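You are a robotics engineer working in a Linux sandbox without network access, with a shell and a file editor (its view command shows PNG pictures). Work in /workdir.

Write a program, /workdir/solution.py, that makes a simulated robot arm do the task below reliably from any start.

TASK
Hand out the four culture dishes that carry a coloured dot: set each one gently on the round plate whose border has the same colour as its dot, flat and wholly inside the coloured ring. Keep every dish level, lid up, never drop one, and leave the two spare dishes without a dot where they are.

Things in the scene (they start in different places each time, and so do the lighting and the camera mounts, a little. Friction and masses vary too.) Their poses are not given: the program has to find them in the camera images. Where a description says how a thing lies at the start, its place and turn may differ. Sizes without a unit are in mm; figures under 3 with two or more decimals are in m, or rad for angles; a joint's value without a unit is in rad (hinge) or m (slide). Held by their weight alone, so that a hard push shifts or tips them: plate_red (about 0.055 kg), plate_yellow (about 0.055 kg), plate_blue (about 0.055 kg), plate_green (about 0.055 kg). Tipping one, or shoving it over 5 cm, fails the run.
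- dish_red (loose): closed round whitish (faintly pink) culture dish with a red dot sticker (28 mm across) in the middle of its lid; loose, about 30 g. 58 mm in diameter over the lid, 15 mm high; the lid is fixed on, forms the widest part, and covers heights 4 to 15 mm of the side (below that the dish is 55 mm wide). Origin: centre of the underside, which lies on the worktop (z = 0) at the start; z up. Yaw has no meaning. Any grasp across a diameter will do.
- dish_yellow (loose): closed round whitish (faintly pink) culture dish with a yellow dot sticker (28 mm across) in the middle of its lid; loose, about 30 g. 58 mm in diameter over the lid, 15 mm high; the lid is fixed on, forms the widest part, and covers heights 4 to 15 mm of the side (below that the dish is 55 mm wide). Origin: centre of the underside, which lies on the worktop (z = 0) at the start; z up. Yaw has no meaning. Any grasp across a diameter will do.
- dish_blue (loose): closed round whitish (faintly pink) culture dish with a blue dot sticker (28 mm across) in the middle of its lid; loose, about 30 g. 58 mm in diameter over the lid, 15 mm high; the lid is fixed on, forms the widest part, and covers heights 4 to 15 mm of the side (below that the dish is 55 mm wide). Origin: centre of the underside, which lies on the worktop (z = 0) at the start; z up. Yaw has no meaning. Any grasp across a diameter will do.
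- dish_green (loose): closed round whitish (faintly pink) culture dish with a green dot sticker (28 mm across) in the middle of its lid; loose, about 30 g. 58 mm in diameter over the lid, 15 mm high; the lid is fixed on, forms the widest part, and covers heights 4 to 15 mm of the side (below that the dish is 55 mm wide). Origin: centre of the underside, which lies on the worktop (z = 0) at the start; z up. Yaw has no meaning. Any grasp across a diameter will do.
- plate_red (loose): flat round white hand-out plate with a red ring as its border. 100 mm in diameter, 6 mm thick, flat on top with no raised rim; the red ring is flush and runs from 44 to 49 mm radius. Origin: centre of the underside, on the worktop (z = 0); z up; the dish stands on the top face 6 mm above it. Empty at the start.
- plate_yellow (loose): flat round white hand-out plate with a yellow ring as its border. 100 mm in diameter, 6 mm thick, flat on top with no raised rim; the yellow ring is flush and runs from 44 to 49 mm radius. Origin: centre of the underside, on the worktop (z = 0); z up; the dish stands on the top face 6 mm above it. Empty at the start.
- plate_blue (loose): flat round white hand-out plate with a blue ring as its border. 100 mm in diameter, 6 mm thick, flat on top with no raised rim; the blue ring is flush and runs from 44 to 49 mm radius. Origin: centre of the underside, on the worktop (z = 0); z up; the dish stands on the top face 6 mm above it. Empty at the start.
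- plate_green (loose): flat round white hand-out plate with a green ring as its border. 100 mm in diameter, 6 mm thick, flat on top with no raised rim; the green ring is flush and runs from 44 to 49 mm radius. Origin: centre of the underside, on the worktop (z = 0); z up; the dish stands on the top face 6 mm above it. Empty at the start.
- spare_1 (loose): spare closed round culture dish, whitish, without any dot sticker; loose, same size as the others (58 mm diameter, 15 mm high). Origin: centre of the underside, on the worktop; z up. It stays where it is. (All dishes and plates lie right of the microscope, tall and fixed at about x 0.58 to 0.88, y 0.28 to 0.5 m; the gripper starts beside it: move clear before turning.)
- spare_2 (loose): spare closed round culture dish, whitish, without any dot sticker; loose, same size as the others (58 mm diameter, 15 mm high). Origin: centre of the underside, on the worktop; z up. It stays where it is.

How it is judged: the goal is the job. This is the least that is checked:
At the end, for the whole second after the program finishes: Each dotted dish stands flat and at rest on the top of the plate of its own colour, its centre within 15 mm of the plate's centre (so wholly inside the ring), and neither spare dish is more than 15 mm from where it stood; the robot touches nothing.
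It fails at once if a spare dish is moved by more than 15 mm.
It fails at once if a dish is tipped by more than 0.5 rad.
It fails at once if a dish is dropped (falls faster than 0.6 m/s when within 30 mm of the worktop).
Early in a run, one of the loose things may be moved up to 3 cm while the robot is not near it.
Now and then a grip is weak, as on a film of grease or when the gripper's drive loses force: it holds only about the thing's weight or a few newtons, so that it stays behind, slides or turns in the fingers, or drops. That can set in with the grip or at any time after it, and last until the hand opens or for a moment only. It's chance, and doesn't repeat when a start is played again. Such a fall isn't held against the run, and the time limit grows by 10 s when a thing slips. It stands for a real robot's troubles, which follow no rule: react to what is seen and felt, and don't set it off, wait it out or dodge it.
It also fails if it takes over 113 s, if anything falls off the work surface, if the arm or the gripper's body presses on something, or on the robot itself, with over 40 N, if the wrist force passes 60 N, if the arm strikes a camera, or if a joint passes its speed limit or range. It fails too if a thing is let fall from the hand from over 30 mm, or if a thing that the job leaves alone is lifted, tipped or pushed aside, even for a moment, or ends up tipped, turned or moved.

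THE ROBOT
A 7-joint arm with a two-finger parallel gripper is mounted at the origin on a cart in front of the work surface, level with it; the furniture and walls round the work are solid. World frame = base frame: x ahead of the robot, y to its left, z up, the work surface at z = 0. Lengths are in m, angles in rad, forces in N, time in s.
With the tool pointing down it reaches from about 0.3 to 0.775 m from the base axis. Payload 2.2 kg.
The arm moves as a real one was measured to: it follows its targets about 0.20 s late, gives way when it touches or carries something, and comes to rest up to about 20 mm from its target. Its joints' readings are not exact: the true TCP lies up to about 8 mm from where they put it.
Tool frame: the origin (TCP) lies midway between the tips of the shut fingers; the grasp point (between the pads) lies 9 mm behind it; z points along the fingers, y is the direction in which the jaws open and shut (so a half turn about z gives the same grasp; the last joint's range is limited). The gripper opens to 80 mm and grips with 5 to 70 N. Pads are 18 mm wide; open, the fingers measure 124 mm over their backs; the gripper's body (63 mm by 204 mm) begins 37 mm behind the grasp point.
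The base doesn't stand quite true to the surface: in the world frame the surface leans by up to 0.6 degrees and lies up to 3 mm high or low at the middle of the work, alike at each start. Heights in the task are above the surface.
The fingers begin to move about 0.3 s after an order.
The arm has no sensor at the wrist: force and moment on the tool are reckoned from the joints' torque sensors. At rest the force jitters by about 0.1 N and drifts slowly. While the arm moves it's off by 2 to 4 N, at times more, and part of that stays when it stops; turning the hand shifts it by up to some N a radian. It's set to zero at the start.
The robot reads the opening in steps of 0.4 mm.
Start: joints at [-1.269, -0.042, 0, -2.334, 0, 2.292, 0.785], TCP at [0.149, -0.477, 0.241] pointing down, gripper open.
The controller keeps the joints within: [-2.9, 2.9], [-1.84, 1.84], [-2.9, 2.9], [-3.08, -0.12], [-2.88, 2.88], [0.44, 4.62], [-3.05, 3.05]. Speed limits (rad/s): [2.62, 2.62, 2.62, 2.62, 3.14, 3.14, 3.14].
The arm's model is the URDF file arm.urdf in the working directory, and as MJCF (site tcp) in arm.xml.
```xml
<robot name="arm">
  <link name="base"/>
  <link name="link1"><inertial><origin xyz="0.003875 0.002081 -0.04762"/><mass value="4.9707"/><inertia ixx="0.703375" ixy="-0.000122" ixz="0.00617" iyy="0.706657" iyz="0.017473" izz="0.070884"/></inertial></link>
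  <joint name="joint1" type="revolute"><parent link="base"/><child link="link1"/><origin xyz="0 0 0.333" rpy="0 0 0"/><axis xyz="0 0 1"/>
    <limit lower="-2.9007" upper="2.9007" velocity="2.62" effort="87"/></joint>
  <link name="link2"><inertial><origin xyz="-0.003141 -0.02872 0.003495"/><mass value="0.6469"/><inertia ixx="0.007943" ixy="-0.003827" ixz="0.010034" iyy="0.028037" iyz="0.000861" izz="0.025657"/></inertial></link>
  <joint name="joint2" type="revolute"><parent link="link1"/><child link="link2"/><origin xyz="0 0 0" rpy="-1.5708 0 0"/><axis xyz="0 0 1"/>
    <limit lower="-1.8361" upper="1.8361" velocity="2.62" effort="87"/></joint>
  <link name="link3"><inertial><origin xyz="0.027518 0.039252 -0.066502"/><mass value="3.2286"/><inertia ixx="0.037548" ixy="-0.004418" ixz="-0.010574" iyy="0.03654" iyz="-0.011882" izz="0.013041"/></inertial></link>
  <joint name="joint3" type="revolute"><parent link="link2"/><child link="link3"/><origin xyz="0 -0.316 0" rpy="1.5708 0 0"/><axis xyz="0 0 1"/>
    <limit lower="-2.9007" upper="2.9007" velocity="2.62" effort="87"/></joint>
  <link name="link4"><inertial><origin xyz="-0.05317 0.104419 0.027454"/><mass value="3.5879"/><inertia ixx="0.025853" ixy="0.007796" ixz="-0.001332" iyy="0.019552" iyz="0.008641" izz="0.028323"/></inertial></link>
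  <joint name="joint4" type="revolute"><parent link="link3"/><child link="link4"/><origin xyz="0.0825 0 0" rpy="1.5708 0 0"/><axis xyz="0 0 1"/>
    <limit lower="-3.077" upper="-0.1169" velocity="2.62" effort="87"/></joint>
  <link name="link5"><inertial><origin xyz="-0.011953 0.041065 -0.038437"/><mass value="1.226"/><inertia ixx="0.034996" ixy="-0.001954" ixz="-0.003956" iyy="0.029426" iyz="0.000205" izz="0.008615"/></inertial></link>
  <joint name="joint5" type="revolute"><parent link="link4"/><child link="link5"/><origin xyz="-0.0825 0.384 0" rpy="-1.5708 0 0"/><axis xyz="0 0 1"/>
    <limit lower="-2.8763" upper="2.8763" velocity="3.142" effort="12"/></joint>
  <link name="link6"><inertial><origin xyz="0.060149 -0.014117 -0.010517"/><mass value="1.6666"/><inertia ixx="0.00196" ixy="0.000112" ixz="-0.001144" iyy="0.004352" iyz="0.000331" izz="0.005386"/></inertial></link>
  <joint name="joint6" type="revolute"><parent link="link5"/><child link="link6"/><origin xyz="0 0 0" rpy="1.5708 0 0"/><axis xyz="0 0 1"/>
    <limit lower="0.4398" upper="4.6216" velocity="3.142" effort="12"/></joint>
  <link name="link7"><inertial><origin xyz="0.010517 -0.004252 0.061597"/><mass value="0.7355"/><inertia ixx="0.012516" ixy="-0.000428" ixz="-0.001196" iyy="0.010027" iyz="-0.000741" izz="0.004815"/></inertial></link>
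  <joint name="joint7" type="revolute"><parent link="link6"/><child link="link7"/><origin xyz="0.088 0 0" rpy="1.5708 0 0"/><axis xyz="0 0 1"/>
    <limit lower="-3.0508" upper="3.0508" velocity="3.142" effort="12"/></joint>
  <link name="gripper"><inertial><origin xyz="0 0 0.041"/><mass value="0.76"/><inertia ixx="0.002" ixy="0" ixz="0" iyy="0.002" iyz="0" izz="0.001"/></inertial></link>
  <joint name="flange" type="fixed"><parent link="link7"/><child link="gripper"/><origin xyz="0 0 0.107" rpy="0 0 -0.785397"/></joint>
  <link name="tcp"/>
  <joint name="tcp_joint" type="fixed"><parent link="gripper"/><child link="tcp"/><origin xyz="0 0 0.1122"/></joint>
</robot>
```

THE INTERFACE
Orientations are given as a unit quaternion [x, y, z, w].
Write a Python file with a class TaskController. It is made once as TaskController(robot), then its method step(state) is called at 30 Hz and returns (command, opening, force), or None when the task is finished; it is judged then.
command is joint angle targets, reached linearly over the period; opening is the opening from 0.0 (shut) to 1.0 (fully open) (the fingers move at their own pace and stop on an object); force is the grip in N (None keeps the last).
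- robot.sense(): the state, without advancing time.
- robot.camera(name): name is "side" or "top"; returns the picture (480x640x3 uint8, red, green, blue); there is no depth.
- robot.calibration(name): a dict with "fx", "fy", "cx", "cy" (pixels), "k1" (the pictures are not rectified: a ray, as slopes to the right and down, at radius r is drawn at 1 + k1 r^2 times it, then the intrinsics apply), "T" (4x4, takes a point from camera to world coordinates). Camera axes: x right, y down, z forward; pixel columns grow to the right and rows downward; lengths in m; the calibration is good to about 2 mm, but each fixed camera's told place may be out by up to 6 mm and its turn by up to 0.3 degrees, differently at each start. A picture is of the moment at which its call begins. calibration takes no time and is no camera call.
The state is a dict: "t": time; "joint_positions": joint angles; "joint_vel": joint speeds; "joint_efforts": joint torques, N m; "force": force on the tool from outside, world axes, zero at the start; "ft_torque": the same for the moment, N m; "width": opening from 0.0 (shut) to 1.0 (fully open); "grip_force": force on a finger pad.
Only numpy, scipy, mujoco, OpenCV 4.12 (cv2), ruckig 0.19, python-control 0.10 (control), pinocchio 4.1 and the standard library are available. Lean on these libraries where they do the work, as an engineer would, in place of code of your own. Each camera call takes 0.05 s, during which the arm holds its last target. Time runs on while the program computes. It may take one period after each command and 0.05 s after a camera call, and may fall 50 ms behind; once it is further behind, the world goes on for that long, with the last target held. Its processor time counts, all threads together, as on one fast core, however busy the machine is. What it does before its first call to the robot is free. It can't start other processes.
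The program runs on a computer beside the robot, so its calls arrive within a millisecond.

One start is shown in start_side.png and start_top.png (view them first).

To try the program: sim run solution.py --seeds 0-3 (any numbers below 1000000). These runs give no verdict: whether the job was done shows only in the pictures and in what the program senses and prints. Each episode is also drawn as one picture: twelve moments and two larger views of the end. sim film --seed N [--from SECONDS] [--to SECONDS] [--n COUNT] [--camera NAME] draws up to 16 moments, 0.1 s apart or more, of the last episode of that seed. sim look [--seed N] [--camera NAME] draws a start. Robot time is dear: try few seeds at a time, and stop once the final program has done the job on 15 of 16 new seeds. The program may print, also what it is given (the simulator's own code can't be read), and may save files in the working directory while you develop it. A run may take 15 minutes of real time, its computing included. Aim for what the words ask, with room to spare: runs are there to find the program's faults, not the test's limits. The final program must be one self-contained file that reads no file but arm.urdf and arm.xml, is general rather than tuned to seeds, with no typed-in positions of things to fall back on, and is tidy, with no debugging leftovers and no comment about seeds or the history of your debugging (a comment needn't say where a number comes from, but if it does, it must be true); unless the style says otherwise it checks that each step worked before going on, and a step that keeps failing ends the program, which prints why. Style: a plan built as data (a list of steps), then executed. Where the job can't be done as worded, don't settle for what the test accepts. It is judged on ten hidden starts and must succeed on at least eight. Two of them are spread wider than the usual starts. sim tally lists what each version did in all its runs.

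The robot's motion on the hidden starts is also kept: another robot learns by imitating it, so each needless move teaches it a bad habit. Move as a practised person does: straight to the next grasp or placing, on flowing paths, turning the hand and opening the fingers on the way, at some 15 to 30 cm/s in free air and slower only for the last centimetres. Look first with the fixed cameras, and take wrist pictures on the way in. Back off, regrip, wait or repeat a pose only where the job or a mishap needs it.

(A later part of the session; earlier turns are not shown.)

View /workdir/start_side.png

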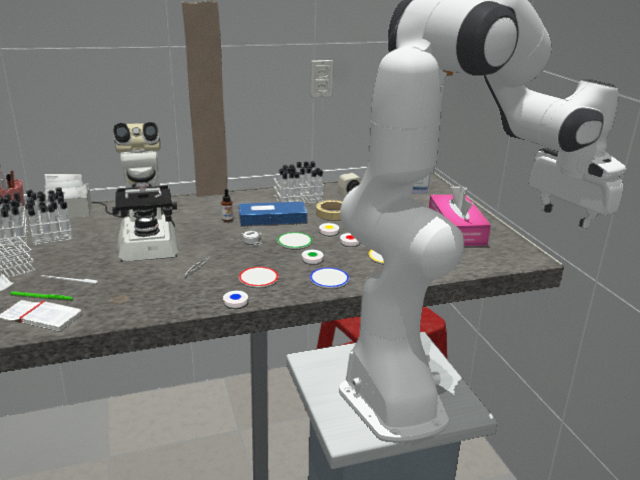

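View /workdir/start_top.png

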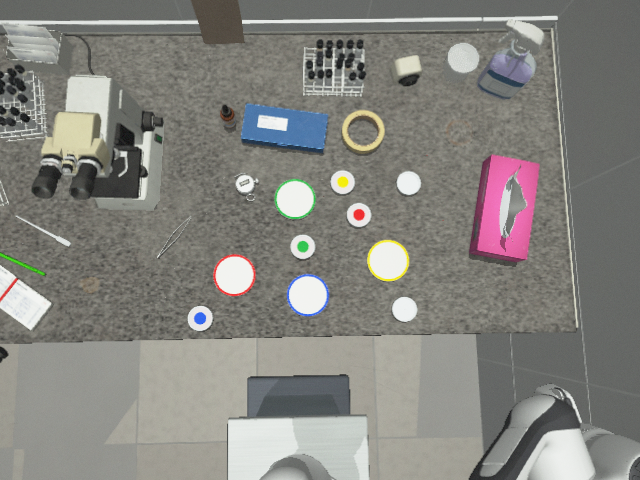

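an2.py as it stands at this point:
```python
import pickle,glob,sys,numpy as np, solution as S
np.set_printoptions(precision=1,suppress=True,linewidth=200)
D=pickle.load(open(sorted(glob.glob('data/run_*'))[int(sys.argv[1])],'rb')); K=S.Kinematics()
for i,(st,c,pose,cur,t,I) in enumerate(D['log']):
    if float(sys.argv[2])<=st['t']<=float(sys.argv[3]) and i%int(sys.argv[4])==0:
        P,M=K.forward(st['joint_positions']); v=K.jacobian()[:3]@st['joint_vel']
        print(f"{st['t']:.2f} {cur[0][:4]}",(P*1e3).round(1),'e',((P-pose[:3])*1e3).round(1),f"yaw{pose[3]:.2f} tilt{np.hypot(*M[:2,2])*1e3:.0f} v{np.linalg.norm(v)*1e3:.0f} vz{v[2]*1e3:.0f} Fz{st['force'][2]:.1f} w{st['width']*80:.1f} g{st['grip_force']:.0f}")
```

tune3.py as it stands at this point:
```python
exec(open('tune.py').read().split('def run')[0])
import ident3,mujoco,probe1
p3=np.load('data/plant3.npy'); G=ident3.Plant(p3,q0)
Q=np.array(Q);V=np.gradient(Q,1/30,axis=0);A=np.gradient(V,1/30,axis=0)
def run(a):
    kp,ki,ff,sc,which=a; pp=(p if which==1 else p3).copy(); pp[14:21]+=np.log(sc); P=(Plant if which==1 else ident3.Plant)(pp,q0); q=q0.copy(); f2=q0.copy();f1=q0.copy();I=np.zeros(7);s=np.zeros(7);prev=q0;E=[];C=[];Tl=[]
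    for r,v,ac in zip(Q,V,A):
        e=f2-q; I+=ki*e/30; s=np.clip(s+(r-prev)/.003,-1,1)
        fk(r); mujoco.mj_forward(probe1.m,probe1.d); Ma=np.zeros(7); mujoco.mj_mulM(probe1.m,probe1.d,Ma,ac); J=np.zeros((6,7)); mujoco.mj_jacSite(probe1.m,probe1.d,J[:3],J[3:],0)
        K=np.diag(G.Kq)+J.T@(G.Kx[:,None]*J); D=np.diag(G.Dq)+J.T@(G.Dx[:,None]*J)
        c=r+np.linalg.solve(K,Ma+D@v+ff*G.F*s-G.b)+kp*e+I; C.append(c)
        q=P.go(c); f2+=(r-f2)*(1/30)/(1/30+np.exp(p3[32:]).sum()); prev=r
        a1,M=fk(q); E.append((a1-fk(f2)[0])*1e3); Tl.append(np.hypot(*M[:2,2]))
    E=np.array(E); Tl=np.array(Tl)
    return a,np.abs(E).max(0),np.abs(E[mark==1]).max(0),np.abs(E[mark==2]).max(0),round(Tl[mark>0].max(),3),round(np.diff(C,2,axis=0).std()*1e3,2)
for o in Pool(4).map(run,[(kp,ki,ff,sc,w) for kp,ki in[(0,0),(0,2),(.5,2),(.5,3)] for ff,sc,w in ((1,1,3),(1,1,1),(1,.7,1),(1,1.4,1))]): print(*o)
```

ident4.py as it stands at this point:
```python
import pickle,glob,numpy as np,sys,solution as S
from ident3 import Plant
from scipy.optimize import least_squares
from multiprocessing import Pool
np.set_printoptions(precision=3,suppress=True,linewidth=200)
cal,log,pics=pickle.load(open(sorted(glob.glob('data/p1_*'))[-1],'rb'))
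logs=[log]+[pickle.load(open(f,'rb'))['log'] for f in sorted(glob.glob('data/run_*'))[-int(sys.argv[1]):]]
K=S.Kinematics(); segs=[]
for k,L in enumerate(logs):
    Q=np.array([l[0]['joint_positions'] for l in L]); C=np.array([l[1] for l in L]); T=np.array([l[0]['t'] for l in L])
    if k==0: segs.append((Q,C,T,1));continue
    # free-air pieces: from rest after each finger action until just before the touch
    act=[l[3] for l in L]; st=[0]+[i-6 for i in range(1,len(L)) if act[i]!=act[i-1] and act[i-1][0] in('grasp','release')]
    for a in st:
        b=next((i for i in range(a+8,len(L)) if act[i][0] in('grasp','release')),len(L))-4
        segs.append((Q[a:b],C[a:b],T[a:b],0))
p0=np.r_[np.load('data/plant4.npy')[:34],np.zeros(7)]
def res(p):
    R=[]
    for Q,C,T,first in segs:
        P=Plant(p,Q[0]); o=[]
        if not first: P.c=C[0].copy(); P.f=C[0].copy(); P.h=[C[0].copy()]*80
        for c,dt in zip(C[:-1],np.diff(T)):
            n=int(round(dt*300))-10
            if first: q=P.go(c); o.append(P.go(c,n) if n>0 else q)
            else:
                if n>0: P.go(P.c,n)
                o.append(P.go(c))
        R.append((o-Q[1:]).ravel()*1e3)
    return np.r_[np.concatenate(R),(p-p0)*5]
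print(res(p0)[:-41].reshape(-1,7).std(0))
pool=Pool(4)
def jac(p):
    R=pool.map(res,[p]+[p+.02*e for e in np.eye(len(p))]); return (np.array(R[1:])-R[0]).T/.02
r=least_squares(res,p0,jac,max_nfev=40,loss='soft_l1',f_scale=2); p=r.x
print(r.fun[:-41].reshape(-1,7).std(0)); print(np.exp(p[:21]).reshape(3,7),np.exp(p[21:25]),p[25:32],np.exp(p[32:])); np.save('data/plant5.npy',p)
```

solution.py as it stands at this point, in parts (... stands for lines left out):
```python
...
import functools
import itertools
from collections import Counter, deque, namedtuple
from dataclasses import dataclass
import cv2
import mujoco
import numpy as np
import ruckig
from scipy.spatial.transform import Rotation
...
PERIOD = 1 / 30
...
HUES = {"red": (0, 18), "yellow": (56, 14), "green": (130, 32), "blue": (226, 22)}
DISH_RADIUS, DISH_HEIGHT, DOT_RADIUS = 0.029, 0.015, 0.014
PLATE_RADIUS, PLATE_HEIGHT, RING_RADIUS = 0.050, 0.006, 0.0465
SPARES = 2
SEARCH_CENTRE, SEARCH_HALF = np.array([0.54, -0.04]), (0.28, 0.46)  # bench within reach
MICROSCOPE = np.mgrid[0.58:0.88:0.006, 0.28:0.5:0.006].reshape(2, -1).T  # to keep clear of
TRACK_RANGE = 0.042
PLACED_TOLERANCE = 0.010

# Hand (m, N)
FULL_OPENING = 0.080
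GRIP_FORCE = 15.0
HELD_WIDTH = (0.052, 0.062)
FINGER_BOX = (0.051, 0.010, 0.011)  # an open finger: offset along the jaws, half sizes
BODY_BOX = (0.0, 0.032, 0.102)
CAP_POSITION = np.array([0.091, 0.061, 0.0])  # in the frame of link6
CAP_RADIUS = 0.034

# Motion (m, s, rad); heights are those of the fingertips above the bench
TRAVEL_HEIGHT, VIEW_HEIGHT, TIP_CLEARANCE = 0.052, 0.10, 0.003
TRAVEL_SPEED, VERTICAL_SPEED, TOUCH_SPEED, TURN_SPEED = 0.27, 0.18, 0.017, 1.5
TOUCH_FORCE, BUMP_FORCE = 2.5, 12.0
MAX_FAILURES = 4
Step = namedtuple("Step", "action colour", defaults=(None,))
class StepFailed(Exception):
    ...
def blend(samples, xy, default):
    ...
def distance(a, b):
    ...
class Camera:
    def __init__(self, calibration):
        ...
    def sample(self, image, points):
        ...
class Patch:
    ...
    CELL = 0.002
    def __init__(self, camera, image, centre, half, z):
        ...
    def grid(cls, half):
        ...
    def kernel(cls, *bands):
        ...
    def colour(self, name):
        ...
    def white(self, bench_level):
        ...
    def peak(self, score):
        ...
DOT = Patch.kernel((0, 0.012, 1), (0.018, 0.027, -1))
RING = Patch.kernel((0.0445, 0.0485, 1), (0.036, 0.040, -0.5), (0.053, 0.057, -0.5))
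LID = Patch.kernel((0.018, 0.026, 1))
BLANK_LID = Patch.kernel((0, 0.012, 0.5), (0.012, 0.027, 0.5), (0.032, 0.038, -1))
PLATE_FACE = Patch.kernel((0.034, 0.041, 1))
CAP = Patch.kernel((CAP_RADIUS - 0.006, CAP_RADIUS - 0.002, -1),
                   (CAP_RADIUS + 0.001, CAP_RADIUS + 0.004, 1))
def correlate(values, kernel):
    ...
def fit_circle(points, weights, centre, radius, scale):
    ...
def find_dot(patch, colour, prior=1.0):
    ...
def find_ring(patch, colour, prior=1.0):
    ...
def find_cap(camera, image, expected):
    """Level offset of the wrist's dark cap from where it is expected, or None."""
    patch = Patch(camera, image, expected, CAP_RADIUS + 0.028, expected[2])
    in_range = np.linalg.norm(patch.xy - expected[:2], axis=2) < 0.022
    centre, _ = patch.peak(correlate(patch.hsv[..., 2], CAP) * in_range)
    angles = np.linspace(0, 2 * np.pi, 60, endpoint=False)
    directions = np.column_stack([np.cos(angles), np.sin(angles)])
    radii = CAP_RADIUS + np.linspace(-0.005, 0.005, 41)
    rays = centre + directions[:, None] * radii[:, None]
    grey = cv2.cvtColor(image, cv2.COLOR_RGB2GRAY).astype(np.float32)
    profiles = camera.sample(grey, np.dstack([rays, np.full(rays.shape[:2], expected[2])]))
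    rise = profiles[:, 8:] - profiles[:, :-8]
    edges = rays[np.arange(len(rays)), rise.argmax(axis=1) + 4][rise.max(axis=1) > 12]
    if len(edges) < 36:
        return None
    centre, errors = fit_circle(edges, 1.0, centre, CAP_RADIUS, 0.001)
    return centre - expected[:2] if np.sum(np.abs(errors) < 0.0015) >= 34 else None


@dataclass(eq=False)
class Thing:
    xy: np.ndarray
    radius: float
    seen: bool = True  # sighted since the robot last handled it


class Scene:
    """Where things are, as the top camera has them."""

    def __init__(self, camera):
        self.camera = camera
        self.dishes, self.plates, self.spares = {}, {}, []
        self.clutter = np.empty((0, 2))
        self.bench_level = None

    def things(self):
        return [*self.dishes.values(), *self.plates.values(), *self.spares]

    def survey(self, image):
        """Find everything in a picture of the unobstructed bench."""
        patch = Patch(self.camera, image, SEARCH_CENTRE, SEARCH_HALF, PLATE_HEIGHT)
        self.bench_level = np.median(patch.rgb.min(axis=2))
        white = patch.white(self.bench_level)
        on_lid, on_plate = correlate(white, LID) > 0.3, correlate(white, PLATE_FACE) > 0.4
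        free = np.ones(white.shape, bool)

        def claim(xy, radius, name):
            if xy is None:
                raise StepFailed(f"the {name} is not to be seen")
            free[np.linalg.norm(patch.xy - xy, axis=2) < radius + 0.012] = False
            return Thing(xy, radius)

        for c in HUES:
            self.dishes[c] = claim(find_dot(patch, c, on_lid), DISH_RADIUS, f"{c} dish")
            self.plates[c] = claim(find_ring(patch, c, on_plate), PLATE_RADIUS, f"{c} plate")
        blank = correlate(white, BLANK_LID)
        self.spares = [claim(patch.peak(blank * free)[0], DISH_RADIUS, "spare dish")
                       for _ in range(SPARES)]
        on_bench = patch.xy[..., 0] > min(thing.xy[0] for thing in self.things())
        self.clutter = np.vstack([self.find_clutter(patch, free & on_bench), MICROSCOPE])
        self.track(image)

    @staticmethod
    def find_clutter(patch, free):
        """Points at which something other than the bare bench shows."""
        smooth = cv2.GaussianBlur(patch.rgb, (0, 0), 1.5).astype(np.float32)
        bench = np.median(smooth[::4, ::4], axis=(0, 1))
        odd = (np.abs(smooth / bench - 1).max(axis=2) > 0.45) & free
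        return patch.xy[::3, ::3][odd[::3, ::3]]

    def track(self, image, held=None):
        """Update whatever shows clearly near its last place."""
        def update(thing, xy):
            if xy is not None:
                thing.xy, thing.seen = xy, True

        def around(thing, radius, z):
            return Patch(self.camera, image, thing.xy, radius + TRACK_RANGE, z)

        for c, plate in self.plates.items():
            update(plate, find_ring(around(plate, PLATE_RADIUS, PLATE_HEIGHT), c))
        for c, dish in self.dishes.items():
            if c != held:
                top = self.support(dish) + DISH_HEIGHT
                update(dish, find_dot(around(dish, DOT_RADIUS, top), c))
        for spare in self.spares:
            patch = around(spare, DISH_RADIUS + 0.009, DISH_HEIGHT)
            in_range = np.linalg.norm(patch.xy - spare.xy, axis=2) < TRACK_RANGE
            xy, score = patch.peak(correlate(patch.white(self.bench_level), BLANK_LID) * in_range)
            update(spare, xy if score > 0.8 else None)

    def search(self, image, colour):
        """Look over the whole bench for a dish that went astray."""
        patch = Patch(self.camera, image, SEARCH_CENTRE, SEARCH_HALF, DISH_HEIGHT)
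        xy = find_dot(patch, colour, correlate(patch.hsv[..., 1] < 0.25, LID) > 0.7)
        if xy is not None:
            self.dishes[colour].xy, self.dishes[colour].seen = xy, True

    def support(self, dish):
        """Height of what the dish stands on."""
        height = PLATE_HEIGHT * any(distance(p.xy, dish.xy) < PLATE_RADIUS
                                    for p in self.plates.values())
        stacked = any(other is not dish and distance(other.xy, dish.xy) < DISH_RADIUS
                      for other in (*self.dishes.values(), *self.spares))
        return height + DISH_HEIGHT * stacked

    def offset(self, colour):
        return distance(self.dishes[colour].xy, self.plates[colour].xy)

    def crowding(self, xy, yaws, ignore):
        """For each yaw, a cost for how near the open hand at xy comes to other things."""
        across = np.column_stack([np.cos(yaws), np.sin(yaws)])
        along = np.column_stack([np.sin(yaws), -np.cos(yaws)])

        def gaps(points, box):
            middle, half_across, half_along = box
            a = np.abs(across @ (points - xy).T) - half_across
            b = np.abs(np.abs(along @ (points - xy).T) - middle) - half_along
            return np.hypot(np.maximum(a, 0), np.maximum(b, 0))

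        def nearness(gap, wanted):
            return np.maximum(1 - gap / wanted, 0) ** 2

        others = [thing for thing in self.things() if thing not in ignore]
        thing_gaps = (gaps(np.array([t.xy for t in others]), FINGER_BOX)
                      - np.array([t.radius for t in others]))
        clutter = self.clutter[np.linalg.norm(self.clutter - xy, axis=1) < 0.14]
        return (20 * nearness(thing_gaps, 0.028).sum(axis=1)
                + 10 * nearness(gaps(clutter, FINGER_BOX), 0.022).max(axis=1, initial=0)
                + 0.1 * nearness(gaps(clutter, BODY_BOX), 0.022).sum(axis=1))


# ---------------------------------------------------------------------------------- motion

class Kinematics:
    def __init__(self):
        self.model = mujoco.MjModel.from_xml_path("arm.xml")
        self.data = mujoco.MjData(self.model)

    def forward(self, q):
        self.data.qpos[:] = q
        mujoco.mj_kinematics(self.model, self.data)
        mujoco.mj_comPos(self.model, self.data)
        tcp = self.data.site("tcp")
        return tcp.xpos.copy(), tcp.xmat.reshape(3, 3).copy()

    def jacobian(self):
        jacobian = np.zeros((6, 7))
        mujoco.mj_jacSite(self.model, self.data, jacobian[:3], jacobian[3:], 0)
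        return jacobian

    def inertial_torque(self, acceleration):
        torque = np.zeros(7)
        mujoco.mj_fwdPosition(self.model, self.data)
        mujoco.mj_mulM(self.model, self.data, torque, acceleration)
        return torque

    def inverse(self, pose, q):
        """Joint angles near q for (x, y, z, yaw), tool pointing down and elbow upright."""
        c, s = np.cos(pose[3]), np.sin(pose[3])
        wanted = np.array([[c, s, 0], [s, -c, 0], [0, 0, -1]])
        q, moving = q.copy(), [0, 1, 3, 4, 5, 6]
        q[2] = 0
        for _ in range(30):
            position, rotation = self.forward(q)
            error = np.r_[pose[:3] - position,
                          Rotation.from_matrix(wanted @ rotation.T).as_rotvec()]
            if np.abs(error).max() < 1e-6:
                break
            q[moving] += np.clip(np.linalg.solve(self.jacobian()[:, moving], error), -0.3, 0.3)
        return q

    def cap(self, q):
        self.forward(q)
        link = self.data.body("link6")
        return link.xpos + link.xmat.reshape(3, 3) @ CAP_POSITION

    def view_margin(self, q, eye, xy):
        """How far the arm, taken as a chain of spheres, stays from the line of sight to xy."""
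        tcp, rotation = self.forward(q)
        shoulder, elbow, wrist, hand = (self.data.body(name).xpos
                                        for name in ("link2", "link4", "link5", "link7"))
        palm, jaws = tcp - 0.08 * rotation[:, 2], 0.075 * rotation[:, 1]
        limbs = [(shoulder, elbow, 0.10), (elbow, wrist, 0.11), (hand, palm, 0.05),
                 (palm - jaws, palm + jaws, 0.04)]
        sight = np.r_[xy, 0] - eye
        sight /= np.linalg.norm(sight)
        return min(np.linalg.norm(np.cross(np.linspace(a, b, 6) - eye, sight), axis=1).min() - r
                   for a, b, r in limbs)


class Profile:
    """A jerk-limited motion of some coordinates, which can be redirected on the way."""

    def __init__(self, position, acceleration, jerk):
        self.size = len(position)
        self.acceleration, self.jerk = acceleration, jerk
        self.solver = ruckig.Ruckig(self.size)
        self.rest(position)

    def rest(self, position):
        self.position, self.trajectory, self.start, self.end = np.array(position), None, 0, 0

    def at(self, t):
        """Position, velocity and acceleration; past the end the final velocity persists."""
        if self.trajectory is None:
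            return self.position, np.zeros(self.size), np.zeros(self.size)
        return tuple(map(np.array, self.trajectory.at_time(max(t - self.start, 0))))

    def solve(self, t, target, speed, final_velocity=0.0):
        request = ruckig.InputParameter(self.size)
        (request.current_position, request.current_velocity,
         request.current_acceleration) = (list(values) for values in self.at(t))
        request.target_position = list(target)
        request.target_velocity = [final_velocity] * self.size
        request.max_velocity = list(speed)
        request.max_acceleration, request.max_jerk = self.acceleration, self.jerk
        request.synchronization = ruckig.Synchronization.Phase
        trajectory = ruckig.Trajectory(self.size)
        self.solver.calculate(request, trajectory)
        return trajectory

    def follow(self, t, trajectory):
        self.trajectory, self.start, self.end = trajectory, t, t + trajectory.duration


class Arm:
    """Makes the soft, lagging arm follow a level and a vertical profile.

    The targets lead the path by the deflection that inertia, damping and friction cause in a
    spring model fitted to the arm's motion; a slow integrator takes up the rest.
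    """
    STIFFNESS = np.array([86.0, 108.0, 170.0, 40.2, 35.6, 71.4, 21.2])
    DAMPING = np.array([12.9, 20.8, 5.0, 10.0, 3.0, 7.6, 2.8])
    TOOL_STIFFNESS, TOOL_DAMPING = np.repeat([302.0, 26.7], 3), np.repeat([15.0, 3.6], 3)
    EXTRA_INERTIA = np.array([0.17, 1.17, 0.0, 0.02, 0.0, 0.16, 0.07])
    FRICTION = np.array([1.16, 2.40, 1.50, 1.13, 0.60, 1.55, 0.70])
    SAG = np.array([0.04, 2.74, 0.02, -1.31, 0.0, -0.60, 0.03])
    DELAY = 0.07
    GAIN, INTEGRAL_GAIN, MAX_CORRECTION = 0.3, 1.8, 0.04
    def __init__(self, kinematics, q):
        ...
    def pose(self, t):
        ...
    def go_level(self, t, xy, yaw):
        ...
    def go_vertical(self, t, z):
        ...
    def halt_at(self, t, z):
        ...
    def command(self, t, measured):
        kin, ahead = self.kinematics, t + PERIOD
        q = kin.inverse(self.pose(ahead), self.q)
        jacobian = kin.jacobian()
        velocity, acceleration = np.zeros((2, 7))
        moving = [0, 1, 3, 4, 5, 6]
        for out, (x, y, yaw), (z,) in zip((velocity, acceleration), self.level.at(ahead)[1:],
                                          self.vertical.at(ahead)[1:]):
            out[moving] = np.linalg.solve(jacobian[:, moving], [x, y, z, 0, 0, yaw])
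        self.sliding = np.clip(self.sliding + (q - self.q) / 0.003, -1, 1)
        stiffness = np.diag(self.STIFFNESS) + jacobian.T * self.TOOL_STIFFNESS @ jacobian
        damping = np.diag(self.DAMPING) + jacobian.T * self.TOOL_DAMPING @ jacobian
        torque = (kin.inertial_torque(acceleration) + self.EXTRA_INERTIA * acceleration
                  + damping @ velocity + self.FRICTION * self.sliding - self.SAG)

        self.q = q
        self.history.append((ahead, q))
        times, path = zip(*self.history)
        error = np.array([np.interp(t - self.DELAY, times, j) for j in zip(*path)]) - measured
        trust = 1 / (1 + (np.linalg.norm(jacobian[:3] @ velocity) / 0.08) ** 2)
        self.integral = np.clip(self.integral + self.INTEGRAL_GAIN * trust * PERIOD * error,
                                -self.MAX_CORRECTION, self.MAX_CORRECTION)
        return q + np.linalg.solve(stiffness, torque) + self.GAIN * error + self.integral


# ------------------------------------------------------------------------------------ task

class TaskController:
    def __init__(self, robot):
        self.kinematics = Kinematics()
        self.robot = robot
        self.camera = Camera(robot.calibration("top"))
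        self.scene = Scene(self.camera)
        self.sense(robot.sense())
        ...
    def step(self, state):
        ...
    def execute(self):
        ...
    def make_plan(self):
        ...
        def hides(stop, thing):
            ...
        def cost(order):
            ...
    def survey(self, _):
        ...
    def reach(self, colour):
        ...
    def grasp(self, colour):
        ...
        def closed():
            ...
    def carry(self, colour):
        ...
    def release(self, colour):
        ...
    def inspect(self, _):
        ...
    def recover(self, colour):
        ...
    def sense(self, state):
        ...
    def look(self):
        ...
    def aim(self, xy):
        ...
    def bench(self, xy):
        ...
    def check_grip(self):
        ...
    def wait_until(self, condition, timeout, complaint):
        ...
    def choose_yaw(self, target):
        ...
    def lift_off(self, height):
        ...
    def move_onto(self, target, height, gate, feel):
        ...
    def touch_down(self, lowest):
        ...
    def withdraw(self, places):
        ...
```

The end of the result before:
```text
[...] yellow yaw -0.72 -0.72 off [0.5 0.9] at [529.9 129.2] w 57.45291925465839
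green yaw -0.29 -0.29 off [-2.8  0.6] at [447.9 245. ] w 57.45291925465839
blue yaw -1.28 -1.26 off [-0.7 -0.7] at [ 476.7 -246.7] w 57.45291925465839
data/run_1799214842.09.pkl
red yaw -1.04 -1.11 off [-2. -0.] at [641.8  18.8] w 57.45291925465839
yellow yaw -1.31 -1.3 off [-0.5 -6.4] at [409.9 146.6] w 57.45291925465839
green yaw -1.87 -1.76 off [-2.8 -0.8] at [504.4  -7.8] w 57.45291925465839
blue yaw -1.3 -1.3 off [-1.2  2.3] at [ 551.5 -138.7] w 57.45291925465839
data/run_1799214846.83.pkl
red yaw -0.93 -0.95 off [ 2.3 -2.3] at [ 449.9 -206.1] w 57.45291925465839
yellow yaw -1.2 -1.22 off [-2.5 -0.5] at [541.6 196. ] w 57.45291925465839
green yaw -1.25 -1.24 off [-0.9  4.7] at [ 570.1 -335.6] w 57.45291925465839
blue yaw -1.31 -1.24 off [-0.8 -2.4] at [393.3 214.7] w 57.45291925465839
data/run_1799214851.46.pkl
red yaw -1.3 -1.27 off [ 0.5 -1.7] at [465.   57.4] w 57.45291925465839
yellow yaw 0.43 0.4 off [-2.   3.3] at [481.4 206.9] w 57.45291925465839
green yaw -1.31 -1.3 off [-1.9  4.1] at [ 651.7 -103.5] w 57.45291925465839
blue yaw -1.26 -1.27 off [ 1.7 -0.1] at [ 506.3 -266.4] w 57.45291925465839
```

```bash
cd /workdir; cat > an4.py <<'E'
import pickle,glob,sys,numpy as np, solution as S
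np.set_printoptions(precision=1,suppress=True,linewidth=200)
K=S.Kinematics(); A=[];B=[];raw=[];trk=[]
for f in sorted(glob.glob('data/run_*'))[int(sys.argv[1]):]:
    D=pickle.load(open(f,'rb')); L=D['log']; F=D['final']; cam=S.Camera(D['cal']['top'])
    def at(step):
        ls=[l for l in L if l[3]==step]; l=ls[-1] if step[0]=='grasp' else ls[len(ls)//2]
        n,st,im=[p for p in D['pics'] if ls[0][0]['t']-.01<=p[1]['t']<=ls[-1][0]['t']][0]
        e=K.cap(st['joint_positions']); R=K.data.body('link6').xmat.reshape(3,3).copy(); o=S.find_cap(cam,im,e)
        P,M=K.forward(l[0]['joint_positions']); trk.append((P-l[2][:3])*1e3)
        sl=(e[:2]-cam.position[:2])/(cam.position[2]-e[2])
        G=np.column_stack([R[:2,0],R[:2,2],sl])  # apparent offset per unit of cap (x, lateral, height)
        return P[:2],M,o,G,st['t']
    for i,c in enumerate(S.HUES):
        if sum(1 for a,b in zip(L,L[1:]) if b[3]==('grasp',c)!=a[3])!=1: continue
        P0,M0,o0,G0,t0=at(('grasp',c)); P1,M1,o1,G1,t1=at(('release',c))
        if o0 is None or o1 is None: print('nocap');continue
        d0=[x[i] for t,_,x in D['looks'] if t<t0][-1]
        A.append(M1[:2,1]@G1); B.append(M1[:2,1]@(o1-(F[i]-P1))); raw.append(M1[:2,1]@(F[i]-P1))
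        A.append(M1[:2,0]@G1-M0[:2,0]@G0); B.append(M1[:2,0]@(o1-(F[i]-P1))-M0[:2,0]@(o0-(d0-P0))); raw.append(M1[:2,0]@(F[i]-P1)-M0[:2,0]@(d0-P0))
A=np.array(A);B=np.array(B)*1e3;raw=np.array(raw)*1e3; x=np.linalg.lstsq(A,B)[0]; print('cap corr',x, np.sqrt(np.diag(np.linalg.inv(A.T@A))))
for n,v in(('no cap',raw),('now',B),('fitted',B-A@x)): print(n,'\n jaw',v[::2],'\n across',v[1::2])
trk=np.array(trk); print('track pick',trk[::2].mean(0),trk[::2].std(0),'place',trk[1::2].mean(0),trk[1::2].std(0))
E
python an4.py -5; python an2.py -1 4.5 9 1| sed 's/  */ /g' | sed -n 10,125p; OMP_NUM_THREADS=1 python ident4.py 3
```

```text
nocap
cap corr [ 0.7  3.6 13.9] [0.4 0.5 1.4]
no cap 
 jaw [-1.  -2.6 -0.7 -1.8  3.5  5.7  6.5  2.9  3.1  5.8  9.4  4.5  8.1  6.4  7.3 -1.5 -1.7 -2.9 -3.7] 
 across [ 0.3  0.3  1.8 -3.3 -0.7  0.9 -0.5 -1.   0.1  1.7  2.8 -1.7  1.6 -3.8  2.4  3.9 -1.1 -2.  -2. ]
now 
 jaw [-2.7  4.  -1.6  0.1  0.2 -2.5 -2.9  0.2 -1.2 -2.4 -3.4 -0.2 -3.6  1.3 -3.3 -1.5  1.5 -0.6  2.1] 
 across [-1.  -1.4 -1.4  6.6  0.2 -2.1  1.   2.6  1.1 -1.9 -4.   2.4 -0.9  3.4 -2.4 -5.6  0.4  2.9  3. ]
fitted 
 jaw [ 0.3 -1.7 -0.1  0.9  0.2 -1.2 -1.1 -1.6  1.1 -0.6 -0.5  0.3  0.1 -0.1 -1.  -0.   0.2  1.6  0.6] 
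 across [ 0.7 -0.   0.8  3.4  0.2  0.9  0.6  0.1  2.  -2.1 -0.5  1.7  1.   0.2  1.3 -1.5  0.3  1.7  1.4]
track pick [ 1.1 -0.2  1.2] [0.4 0.8 0.2] place [0.1 0.1 0.1] [0.9 1.2 0. ]
4.83 carr [ 497.1 -262. 44.3] e [-0.9 -2.7 -1. ] yaw-1.27 tilt2 v150 vz-90 Fz-0.6 w57.5 g15
4.86 carr [ 499.5 -264.5 41.3] e [-0.8 -2.9 -0.9] yaw-1.27 tilt2 v126 vz-96 Fz-0.1 w57.5 g15
4.89 carr [ 500.9 -266. 38. ] e [-1. -2.9 -0.8] yaw-1.27 tilt3 v110 vz-98 Fz-0.1 w57.5 g15
4.92 carr [ 501.7 -267. 34.7] e [-1.2 -2.8 -0.6] yaw-1.27 tilt4 v102 vz-96 Fz0.0 w57.5 g15
4.96 carr [ 502.3 -267.7 31.6] e [-1.2 -2.9 -0.4] yaw-1.27 tilt4 v95 vz-94 Fz-0.4 w57.5 g15
4.99 carr [ 502.5 -268. 28.6] e [-1.2 -3. -0.3] yaw-1.27 tilt2 v88 vz-88 Fz-0.8 w57.5 g15
5.03 carr [ 502.5 -268.1 25.8] e [-1.3 -3. -0.3] yaw-1.27 tilt1 v79 vz-79 Fz-1.3 w57.5 g15
5.06 carr [ 502.4 -268. 23.5] e [-1.4 -2.9 -0.3] yaw-1.27 tilt0 v63 vz-62 Fz-1.0 w57.5 g15
5.09 carr [ 502.2 -267.9 21.7] e [-1.6 -2.8 -0.4] yaw-1.27 tilt0 v48 vz-48 Fz-1.2 w57.5 g15
5.12 carr [ 501.9 -267.8 20.3] e [-1.8 -2.7 -0.5] yaw-1.27 tilt0 v35 vz-34 Fz-0.7 w57.5 g15
5.16 carr [ 501.7 -267.6 19.3] e [-2.1 -2.6 -0.6] yaw-1.27 tilt0 v28 vz-27 Fz0.7 w57.5 g15
5.19 carr [ 501.5 -267.5 18.4] e [-2.3 -2.4 -0.8] yaw-1.27 tilt1 v26 vz-24 Fz0.6 w57.5 g15
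5.22 carr [ 501.2 -267.4 17.7] e [-2.5 -2.3 -1. ] yaw-1.27 tilt1 v23 vz-22 Fz0.6 w57.5 g15
5.26 carr [ 501.1 -267.3 17. ] e [-2.7 -2.2 -1.1] yaw-1.27 tilt2 v23 vz-22 Fz-0.2 w57.5 g15
5.29 carr [ 500.9 -267.2 16.3] e [-2.9 -2.1 -1.2] yaw-1.27 tilt2 v20 vz-20 Fz-0.2 w57.5 g15
5.33 carr [ 500.8 -267.2 15.7] e [-2.9 -2.1 -1.3] yaw-1.27 tilt2 v17 vz-17 Fz0.6 w57.5 g15
5.36 carr [ 500.8 -267.2 15.1] e [-3. -2.1 -1.3] yaw-1.27 tilt3 v18 vz-18 Fz1.0 w57.5 g15
5.39 carr [ 500.8 -267.2 14.5] e [-2.9 -2.1 -1.2] yaw-1.27 tilt2 v16 vz-16 Fz0.5 w57.5 g15
5.42 carr [ 500.9 -267.2 14. ] e [-2.9 -2.1 -1.2] yaw-1.27 tilt2 v14 vz-14 Fz0.8 w57.5 g15
5.46 carr [ 501. -267.2 13.6] e [-2.8 -2.2 -1.1] yaw-1.27 tilt2 v14 vz-14 Fz-0.1 w57.5 g15
5.49 carr [ 501.1 -267.3 13.1] e [-2.7 -2.2 -1. ] yaw-1.27 tilt2 v15 vz-15 Fz0.8 w57.5 g15
5.53 carr [ 501.2 -267.4 12.7] e [-2.6 -2.3 -0.9] yaw-1.27 tilt2 v15 vz-14 Fz-0.3 w57.5 g15
5.56 carr [ 501.3 -267.4 12.2] e [-2.5 -2.3 -0.8] yaw-1.27 tilt2 v11 vz-11 Fz3.2 w57.5 g15
5.59 carr [ 501.5 -267.5 12.2] e [-2.3 -2.4 -0.2] yaw-1.27 tilt1 v9 vz5 Fz1.3 w57.5 g15
5.62 carr [ 501.7 -267.6 12.3] e [-2.1 -2.5 0.4] yaw-1.27 tilt1 v7 vz-1 Fz1.2 w57.5 g15
5.66 rele [ 501.8 -267.7 12.2] e [-1.9 -2.6 0. ] yaw-1.27 tilt1 v5 vz-4 Fz3.5 w57.5 g15
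5.69 rele [ 501.9 -267.8 12.2] e [-1.8 -2.7 -0. ] yaw-1.27 tilt0 v5 vz2 Fz3.0 w57.5 g15
5.78 rele [ 502.1 -267.7 12.2] e [-1.7 -2.7 0. ] yaw-1.27 tilt0 v5 vz-0 Fz3.0 w57.5 g15
5.81 rele [ 502.2 -267.6 12.2] e [-1.6 -2.5 0. ] yaw-1.27 tilt0 v6 vz1 Fz3.0 w57.5 g15
5.84 rele [ 502.3 -267.4 12.2] e [-1.5 -2.3 0. ] yaw-1.27 tilt0 v7 vz-0 Fz2.9 w57.5 g15
5.88 rele [ 502.4 -267.2 12.2] e [-1.4 -2.1 0. ] yaw-1.27 tilt0 v9 vz-1 Fz2.9 w57.5 g15
5.91 rele [ 502.5 -267. 12.2] e [-1.3 -1.9 0. ] yaw-1.27 tilt0 v9 vz2 Fz2.6 w57.5 g15
5.94 rele [ 502.6 -266.7 12.2] e [-1.1 -1.6 0. ] yaw-1.27 tilt0 v7 vz-0 Fz2.7 w57.5 g15
5.97 rele [ 502.8 -266.5 12.2] e [-1. -1.4 0. ] yaw-1.27 tilt0 v9 vz-2 Fz1.4 w57.8 g1
6.01 rele [ 502.9 -266.2 12.2] e [-0.9 -1.1 0. ] yaw-1.27 tilt0 v11 vz0 Fz0.2 w59.8 g0
6.04 rele [ 503.1 -265.9 12.2] e [-0.7 -0.8 0. ] yaw-1.27 tilt0 v11 vz1 Fz0.1 w62.5 g0
6.08 rele [ 503.2 -265.6 12.2] e [-0.5 -0.5 0. ] yaw-1.27 tilt0 v11 vz-2 Fz-0.0 w65.2 g0
6.11 rele [ 503.4 -265.4 12.2] e [-0.4 -0.3 0. ] yaw-1.27 tilt0 v8 vz1 Fz-0.1 w68.2 g0
6.14 reac [ 503.5 -265.1 12.2] e [-0.3 -0. 0. ] yaw-1.27 tilt0 v9 vz-2 Fz0.2 w71.7 g0
6.17 reac [ 503.6 -264.9 12.2] e [-0.2 0.1 0. ] yaw-1.27 tilt0 v7 vz3 Fz-0.1 w74.8 g0
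6.21 reac [ 503.6 -264.8 12.2] e [-0.1 0.3 0. ] yaw-1.27 tilt0 v2 vz-0 Fz0.3 w77.5 g0
6.24 reac [ 503.7 -264.8 12.2] e [-0.1 0.3 -0. ] yaw-1.27 tilt0 v3 vz1 Fz-0.2 w78.7 g0
6.28 reac [ 503.7 -264.8 12.2] e [-0.1 0.3 -0.1] yaw-1.27 tilt0 v4 vz3 Fz-0.4 w79.4 g0
6.31 reac [ 503.8 -264.8 12.5] e [ 0.1 0.3 -0.2] yaw-1.27 tilt0 v13 vz12 Fz-1.0 w79.8 g0
6.34 reac [ 504.2 -265. 13.3] e [ 0.4 0.1 -0.2] yaw-1.27 tilt2 v35 vz31 Fz-1.7 w79.8 g0
6.38 reac [ 504.8 -265.3 14.7] e [ 1. -0.2 -0.1] yaw-1.27 tilt3 v58 vz55 Fz-1.6 w79.8 g0
6.41 reac [ 505.2 -265.6 16.8] e [ 1.4 -0.5 0.2] yaw-1.27 tilt4 v76 vz75 Fz-1.6 w79.8 g0
6.44 reac [ 505.5 -265.7 19.6] e [ 1.7 -0.6 0.5] yaw-1.27 tilt5 v93 vz93 Fz-1.1 w79.8 g0
6.47 reac [ 505.6 -265.8 22.9] e [ 1.9 -0.7 0.7] yaw-1.27 tilt5 v108 vz107 Fz-2.7 w79.8 g0
6.51 reac [ 505.6 -265.7 26.6] e [ 1.8 -0.7 1. ] yaw-1.27 tilt5 v116 vz116 Fz-0.3 w79.8 g0
6.54 reac [ 505.4 -265.7 30.5] e [ 1.6 -0.6 1.1] yaw-1.27 tilt4 v120 vz119 Fz-0.2 w79.8 g0
6.58 reac [ 505.3 -265.6 34.5] e [ 0.7 -0.6 -4.6] yaw-1.27 tilt3 v121 vz121 Fz-1.4 w79.8 g0
6.66 reac [ 506. -264.9 43.7] e [ 0.4 -0. 1. ] yaw-1.27 tilt1 v103 vz100 Fz-1.1 w79.8 g0
6.69 reac [ 506.7 -264.2 46.8] e [-0.5 0.4 0.7] yaw-1.27 tilt0 v90 vz84 Fz-0.9 w79.8 g0
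6.72 reac [ 507.8 -263.3 49.3] e [-1.6 1. 0.3] yaw-1.27 tilt0 v87 vz68 Fz-0.5 w79.8 g0
6.76 reac [ 510.1 -262.3 51.4] e [-2.3 1.5 0.1] yaw-1.27 tilt1 v114 vz58 Fz-0.6 w79.8 g0
6.79 reac [ 513.8 -261.2 53.2] e [-2.5 2.1 0.2] yaw-1.27 tilt1 v141 vz51 Fz-0.7 w79.8 g0
6.83 reac [ 518.5 -259.9 54.6] e [-2.3 2.6 0.5] yaw-1.27 tilt2 v170 vz36 Fz1.3 w79.8 g0
6.86 reac [ 524.5 -258.7 55.6] e [-1.8 3.1 0.9] yaw-1.28 tilt2 v195 vz19 Fz0.7 w79.8 g0
6.89 reac [ 531.3 -257.5 56.1] e [-1. 3.4 1.1] yaw-1.28 tilt2 v222 vz8 Fz0.3 w79.8 g0
6.92 reac [ 539. -256.2 56.2] e [-0.3 3.6 1.2] yaw-1.28 tilt2 v243 vz1 Fz0.1 w79.8 g0
6.96 reac [ 547.2 -255. 56.2] e [0.4 3.8 1.2] yaw-1.28 tilt2 v254 vz-5 Fz0.0 w79.8 g0
6.99 reac [ 555.9 -253.7 56.1] e [0.9 3.8 1. ] yaw-1.28 tilt1 v264 vz-8 Fz0.3 w79.8 g0
7.03 reac [ 564.7 -252.5 55.9] e [-11.9 1.8 0.8] yaw-1.29 tilt1 v270 vz-7 Fz-0.4 w79.8 g0
7.11 reac [ 586.9 -249.7 55.3] e [1.4 3.3 0.2] yaw-1.29 tilt0 v265 vz-7 Fz-0.1 w79.8 g0
7.14 reac [ 595.2 -248.7 54.9] e [ 0.8 3.1 -0.1] yaw-1.29 tilt0 v237 vz-13 Fz-0.0 w79.8 g0
7.17 reac [ 602.8 -247.6 54.6] e [-0.4 2.8 -0.5] yaw-1.29 tilt1 v226 vz-12 Fz-0.3 w79.8 g0
7.21 reac [ 610.5 -246.7 54.3] e [-1.5 2.4 -0.7] yaw-1.29 tilt0 v240 vz-3 Fz0.2 w79.8 g0
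7.24 reac [ 618.6 -245.9 54.4] e [-1.9 2. -0.7] yaw-1.29 tilt1 v249 vz5 Fz-0.5 w79.8 g0
7.28 reac [ 626.8 -245.1 54.5] e [-1.9 1.6 -0.4] yaw-1.30 tilt1 v242 vz2 Fz0.5 w79.8 g0
7.31 reac [ 634.6 -244.2 54.5] e [-1.6 1.4 -0. ] yaw-1.30 tilt0 v232 vz-1 Fz0.2 w79.8 g0
7.34 reac [ 642. -243.3 54.2] e [-1.3 1.3 0.4] yaw-1.30 tilt0 v214 vz-14 Fz0.4 w79.8 g0
7.38 reac [ 648.7 -242.3 53.4] e [-0.8 1.3 0.9] yaw-1.30 tilt1 v194 vz-35 Fz1.2 w79.8 g0
7.41 reac [ 654.6 -241.4 52. ] e [-0.3 1.5 1.3] yaw-1.30 tilt1 v175 vz-55 Fz2.0 w79.8 g0
7.44 reac [ 659.7 -240.4 49.8] e [0.1 1.7 1.7] yaw-1.30 tilt2 v163 vz-74 Fz0.5 w79.8 g0
7.47 reac [ 664. -239.6 47. ] e [0.5 2. 2. ] yaw-1.30 tilt2 v150 vz-92 Fz1.3 w79.8 g0
7.51 reac [ 667.4 -238.9 43.8] e [0.9 2.2 2.3] yaw-1.30 tilt3 v141 vz-104 Fz0.1 w79.8 g0
7.54 reac [ 670.1 -238.3 40.2] e [1.2 2.5 2.5] yaw-1.30 tilt4 v132 vz-114 Fz0.1 w79.8 g0
7.58 reac [ 671.8 -237.7 36.3] e [1.3 2.8 2.6] yaw-1.30 tilt3 v125 vz-119 Fz0.7 w79.8 g0
7.61 reac [ 672.7 -237.3 32.3] e [1.2 3.1 2.6] yaw-1.30 tilt1 v123 vz-121 Fz0.2 w79.8 g0
7.64 reac [ 673.2 -237. 28.3] e [1. 3.3 2.5] yaw-1.30 tilt0 v118 vz-118 Fz-0.0 w79.8 g0
7.67 reac [ 673.5 -236.8 24.5] e [1.1 3.4 2.4] yaw-1.30 tilt0 v113 vz-113 Fz-0.6 w79.8 g0
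7.71 reac [ 673.6 -236.8 20.9] e [1.1 3.4 2.1] yaw-1.30 tilt1 v103 vz-103 Fz-1.0 w79.8 g0
7.74 reac [ 673.6 -236.8 17.7] e [1.1 3.4 1.8] yaw-1.30 tilt1 v90 vz-90 Fz0.2 w79.8 g0
7.78 reac [ 673.5 -236.8 15.1] e [1. 3.4 1.3] yaw-1.30 tilt2 v73 vz-73 Fz-1.1 w79.8 g0
7.81 reac [ 673.4 -236.8 12.9] e [0.9 3.5 0.8] yaw-1.30 tilt2 v57 vz-57 Fz-1.0 w79.8 g0
7.84 reac [ 673.2 -236.7 11.2] e [0.7 3.6 0.3] yaw-1.30 tilt1 v46 vz-45 Fz-0.1 w79.8 g0
7.88 reac [ 673. -236.6 9.8] e [ 0.5 3.6 -0.3] yaw-1.30 tilt1 v37 vz-37 Fz-0.4 w79.8 g0
7.91 reac [ 672.7 -236.5 8.6] e [ 0.3 3.7 -0.8] yaw-1.30 tilt0 v30 vz-29 Fz-0.3 w79.8 g0
7.94 reac [ 672.5 -236.5 7.6] e [ 0. 3.8 -1.2] yaw-1.30 tilt1 v28 vz-28 Fz1.2 w79.8 g0
7.97 reac [ 672.4 -236.4 6.7] e [-0.1 3.8 -1.5] yaw-1.30 tilt1 v27 vz-27 Fz0.6 w79.8 g0
8.01 reac [ 672.3 -236.4 5.9] e [-0.2 3.9 -1.8] yaw-1.30 tilt2 v22 vz-22 Fz0.8 w79.8 g0
8.04 reac [ 672.2 -236.4 5.2] e [-0.3 3.9 -1.9] yaw-1.30 tilt2 v21 vz-21 Fz0.2 w79.8 g0
8.07 reac [ 672.3 -236.4 4.6] e [-0.2 3.9 -1.9] yaw-1.30 tilt2 v16 vz-16 Fz1.7 w79.8 g0
8.11 reac [ 672.3 -236.4 4.1] e [-0.1 3.8 -1.9] yaw-1.30 tilt2 v14 vz-13 Fz1.1 w79.8 g0
8.14 reac [ 672.4 -236.4 3.7] e [-0. 3.8 -1.7] yaw-1.30 tilt2 v12 vz-10 Fz0.8 w79.8 g0
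8.18 reac [ 672.6 -236.5 3.3] e [ 0.1 3.8 -1.5] yaw-1.30 tilt2 v11 vz-10 Fz0.2 w79.8 g0
8.21 reac [ 672.7 -236.5 3. ] e [ 0.2 3.7 -1.3] yaw-1.30 tilt2 v10 vz-9 Fz0.1 w79.8 g0
8.24 reac [ 672.8 -236.6 2.7] e [ 0.3 3.7 -1.1] yaw-1.30 tilt1 v10 vz-8 Fz0.1 w79.8 g0
8.28 gras [ 672.9 -236.6 2.4] e [0.4 3.6 0. ] yaw-1.30 tilt1 v3 vz0 Fz8.6 w79.8 g5
8.31 gras [ 673.1 -236.7 2.5] e [0.6 3.5 0.1] yaw-1.30 tilt1 v6 vz1 Fz-0.3 w79.8 g0
8.39 gras [ 673.3 -236.9 2.5] e [0.8 3.3 0.1] yaw-1.30 tilt0 v7 vz3 Fz0.5 w79.8 g0
8.43 gras [ 673.2 -237.2 2.5] e [ 0.7 3. -0.1] yaw-1.30 tilt0 v12 vz-1 Fz0.0 w79.8 g0
8.46 gras [ 673.1 -237.7 2.6] e [ 0.6 2.5 -0.6] yaw-1.30 tilt0 v16 vz3 Fz-0.8 w79.8 g0
8.49 gras [ 673. -238.3 2.8] e [ 0.5 1.9 -1. ] yaw-1.30 tilt0 v23 vz11 Fz-0.7 w79.8 g0
8.53 gras [ 672.9 -239. 3.2] e [ 0.4 1.3 -1.2] yaw-1.30 tilt1 v26 vz16 Fz-0.6 w79.8 g0
8.56 gras [ 672.9 -239.6 3.7] e [ 0.4 0.6 -1.3] yaw-1.30 tilt1 v23 vz13 Fz-0.9 w79.8 g0
8.59 gras [ 672.8 -240.2 4. ] e [ 0.3 0.1 -1.2] yaw-1.30 tilt2 v17 vz8 Fz-1.1 w79.4 g0
8.62 gras [ 672.7 -240.6 4.3] e [ 0.2 -0.4 -1. ] yaw-1.30 tilt2 v15 vz8 Fz-0.1 w77.9 g0
8.66 gras [ 672.7 -241. 4.6] e [ 0.2 -0.8 -0.8] yaw-1.30 tilt2 v11 vz9 Fz-0.3 w75.2 g0
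8.69 gras [ 672.7 -241.2 4.9] e [ 0.2 -1. -0.4] yaw-1.30 tilt2 v10 vz8 Fz-0.6 w72.5 g0
8.72 gras [ 672.7 -241.4 5.3] e [ 0.2 -1.1 -0.1] yaw-1.30 tilt2 v11 vz11 Fz-1.2 w69.4 g0
8.76 gras [ 672.8 -241.4 5.7] e [ 0.3 -1.1 0.3] yaw-1.30 tilt2 v12 vz11 Fz-1.5 w65.9 g0
8.79 gras [ 672.9 -241.4 6. ] e [ 0.4 -1.2 0.7] yaw-1.30 tilt2 v9 vz9 Fz-1.1 w62.9 g0
8.82 gras [ 672.9 -241.4 6.3] e [ 0.4 -1.2 0.9] yaw-1.30 tilt2 v9 vz9 Fz-0.5 w59.4 g0
8.86 gras [ 672.9 -241.4 6.5] e [ 0.4 -1.2 1.2] yaw-1.30 tilt2 v4 vz4 Fz-0.3 w57.5 g15
[1.306 2.574 0.366 3.145 0.022 1.99  0.777]
[0.965 2.051 0.191 2.479 0.051 2.068 0.494]
[[ 83.288 119.73  108.288  26.543  36.111 104.384  15.142]
 [ 11.735  22.366   4.324   7.616   2.996  12.079   1.934]
 [  1.137   2.566   1.343   1.032   0.599   2.025   0.508]] [365.172  19.411  23.247   2.514] [ 0.066  3.008 -0.195 -1.343  0.21  -0.557  0.023] [ 0.007  0.066  2.776 11.595  0.993  0.217  1.026 12.555  2.023]
```

```bash
cd /workdir; cp data/plant5.npy data/plant6.npy; python - <<'E'
s=open('solution.py').read()
s=s.replace("np.array([0.091, 0.061, 0.0])","np.array([0.0917, 0.0749, 0.0036])")
s=s.replace("CAP_RADIUS = 0.034","CAP_RADIUS = 0.0335")
a=s.index("        self.sliding = np.clip(self.sliding + (q"); b=s.index("# ------------------------------------------------------------------------------------ task")
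s=s[:a]+'''        self.history.append((ahead, q))
        times, path = zip(*self.history)
        error = np.array([np.interp(t - self.DELAY, times, j) for j in zip(*path)]) - measured
        trust = 1 / (1 + (np.linalg.norm(jacobian[:3] @ velocity) / 0.08) ** 2)
        self.integral = np.clip(self.integral + self.INTEGRAL_GAIN * trust * PERIOD * error,
                                -self.MAX_CORRECTION, self.MAX_CORRECTION)
        wanted_turn = q - self.q + self.UNSTICK_GAIN * PERIOD * error
        self.sliding = np.clip(self.sliding + wanted_turn / 0.003, -1, 1)
        self.q = q

        stiffness = np.diag(self.STIFFNESS) + jacobian.T * self.TOOL_STIFFNESS @ jacobian
        damping = np.diag(self.DAMPING) + jacobian.T * self.TOOL_DAMPING @ jacobian
        torque = (kin.inertial_torque(acceleration) + self.EXTRA_INERTIA * acceleration
                  + damping @ velocity + self.FRICTION * self.sliding - self.SAG)
        return q + np.linalg.solve(stiffness, torque) + self.GAIN * error + self.integral


'''+s[b:]
s=s.replace("GAIN, INTEGRAL_GAIN, MAX_CORRECTION = 0.3, 1.8, 0.04","GAIN, INTEGRAL_GAIN, UNSTICK_GAIN, MAX_CORRECTION = 0.3, 1.8, 3.0, 0.04")
open('solution.py','w').write(s)
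E
cat > tune4.py <<'E'
import numpy as np, solution as S, ident3, itertools
from multiprocessing import Pool
np.set_printoptions(precision=2,suppress=True,linewidth=200)
q0=np.array([-1.269,-.042,0,-2.334,0,2.292,.785]); p6=np.load('data/plant6.npy'); G=ident3.Plant(p6,q0)
def run(a):
    S.Arm.GAIN,S.Arm.INTEGRAL_GAIN,S.Arm.UNSTICK_GAIN=a; A=S.Arm
    A.STIFFNESS,A.DAMPING,A.FRICTION,A.SAG,A.TOOL_STIFFNESS,A.TOOL_DAMPING=G.Kq,G.Dq,G.F,G.b,G.Kx,G.Dx; K=S.Kinematics(); A.EXTRA_INERTIA=G.m.dof_armature-K.model.dof_armature
    out=[]
    for p in (np.load('data/plant3.npy'),np.load('data/plant4.npy'),p6):
        rng=np.random.default_rng(1); P=ident3.Plant(p,q0); arm=S.Arm(K,q0); t=0; q=q0; E=[[],[],[]]; V=[]
        def tick(k=None,n=1):
            nonlocal t,q
            for _ in range(n):
                q=P.go(arm.command(t,q)); t+=1/30
                if k is not None: E[k].append((K.forward(q)[0]-arm.pose(t-arm.DELAY)[:3])*1e3)
        for i in range(14):
            arm.go_vertical(t,.055); tick(n=9); arm.go_level(t,np.array([rng.uniform(.38,.68),rng.uniform(-.3,.25)]),rng.uniform(-1.3,0))
            while t<arm.level.end-.65: tick()
            P.go(P.c,15); t+=.05
            while t<arm.level.end-.4: tick()
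            arm.vertical.follow(t,arm.vertical.solve(t,[.01],[.18],-.017))
            while t<arm.level.end+.07: tick()
            while t<arm.vertical.end: tick(0)
            tick(1,9); arm.go_vertical(t,.004); tick(2,18)
        out.append(np.r_[[np.linalg.norm(np.array(e)[:,:2],axis=1).max() for e in E],np.sqrt((np.array(E[1])[:,:2]**2).sum(1).mean()),np.abs(np.array(E[1]+E[2])[:,2]).max()])
    return a,*out
for o in Pool(4).map(run,list(itertools.product((.3,.7),(.8,1.8),(0,2,5,10)))): print(*o)
E
OMP_NUM_THREADS=1 python tune4.py
```

```text
(0.3, 0.8, 0) [3.31 2.68 2.57 1.39 4.14] [3.35 2.59 2.55 1.26 2.89] [3.12 3.05 2.5  0.94 0.87]
(0.3, 0.8, 2) [3.51 2.99 2.25 1.38 4.07] [3.07 2.49 2.35 1.11 2.91] [2.62 1.05 1.03 0.47 0.85]
(0.3, 0.8, 5) [2.88 4.05 3.55 1.44 3.97] [2.3  2.4  3.06 1.17 2.94] [1.91 0.76 0.73 0.37 0.81]
(0.3, 0.8, 10) [5.42 3.81 4.4  1.88 3.96] [2.74 3.44 3.52 1.75 3.11] [1.86 0.92 0.8  0.39 0.75]
(0.3, 1.8, 0) [4.17 3.18 3.1  1.46 4.9 ] [3.87 2.64 2.6  1.45 3.45] [4.2  3.54 2.03 1.11 0.94]
(0.3, 1.8, 2) [4.29 2.83 2.25 1.32 4.68] [3.25 2.27 1.99 1.03 3.44] [3.36 1.54 1.51 0.69 0.88]
(0.3, 1.8, 5) [4.88 4.28 4.71 1.8  4.38] [2.3  3.93 4.49 1.28 3.43] [2.27 0.99 1.35 0.55 0.81]
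(0.3, 1.8, 10) [4.92 3.93 5.44 1.99 4.43] [2.48 3.4  3.64 1.9  3.68] [1.66 1.27 0.82 0.48 0.75]
(0.7, 0.8, 0) [3.65 2.18 2.09 1.3  3.78] [2.73 2.29 2.03 1.36 3.2 ] [3.15 1.54 1.32 0.69 0.97]
(0.7, 0.8, 2) [3.16 2.58 1.79 1.2  3.84] [2.47 2.38 1.43 1.15 3.16] [2.43 1.45 1.21 0.61 1.  ]
(0.7, 0.8, 5) [2.82 4.35 4.08 1.78 3.87] [3.08 4.06 3.37 1.83 3.14] [1.84 1.21 0.73 0.39 0.97]
(0.7, 0.8, 10) [5.75 7.19 7.37 2.89 3.92] [6.15 6.87 7.97 3.14 3.  ] [1.85 1.92 1.16 0.53 1.  ]
(0.7, 1.8, 0) [3.35 2.29 2.13 1.39 4.18] [3.02 2.9  2.2  1.4  3.72] [3.32 1.51 1.25 0.78 0.96]
(0.7, 1.8, 2) [3.01 2.45 1.94 1.35 4.26] [2.64 2.51 1.59 1.09 3.64] [2.17 1.53 1.26 0.66 1.  ]
(0.7, 1.8, 5) [7.31 7.26 9.05 3.41 4.25] [6.04 9.11 8.82 2.33 3.57] [1.93 2.06 1.54 0.62 0.99]
(0.7, 1.8, 10) [7.64 6.52 8.51 3.04 4.21] [5.66 7.76 9.54 3.33 3.51] [1.72 1.04 1.55 0.4  1.05]
```

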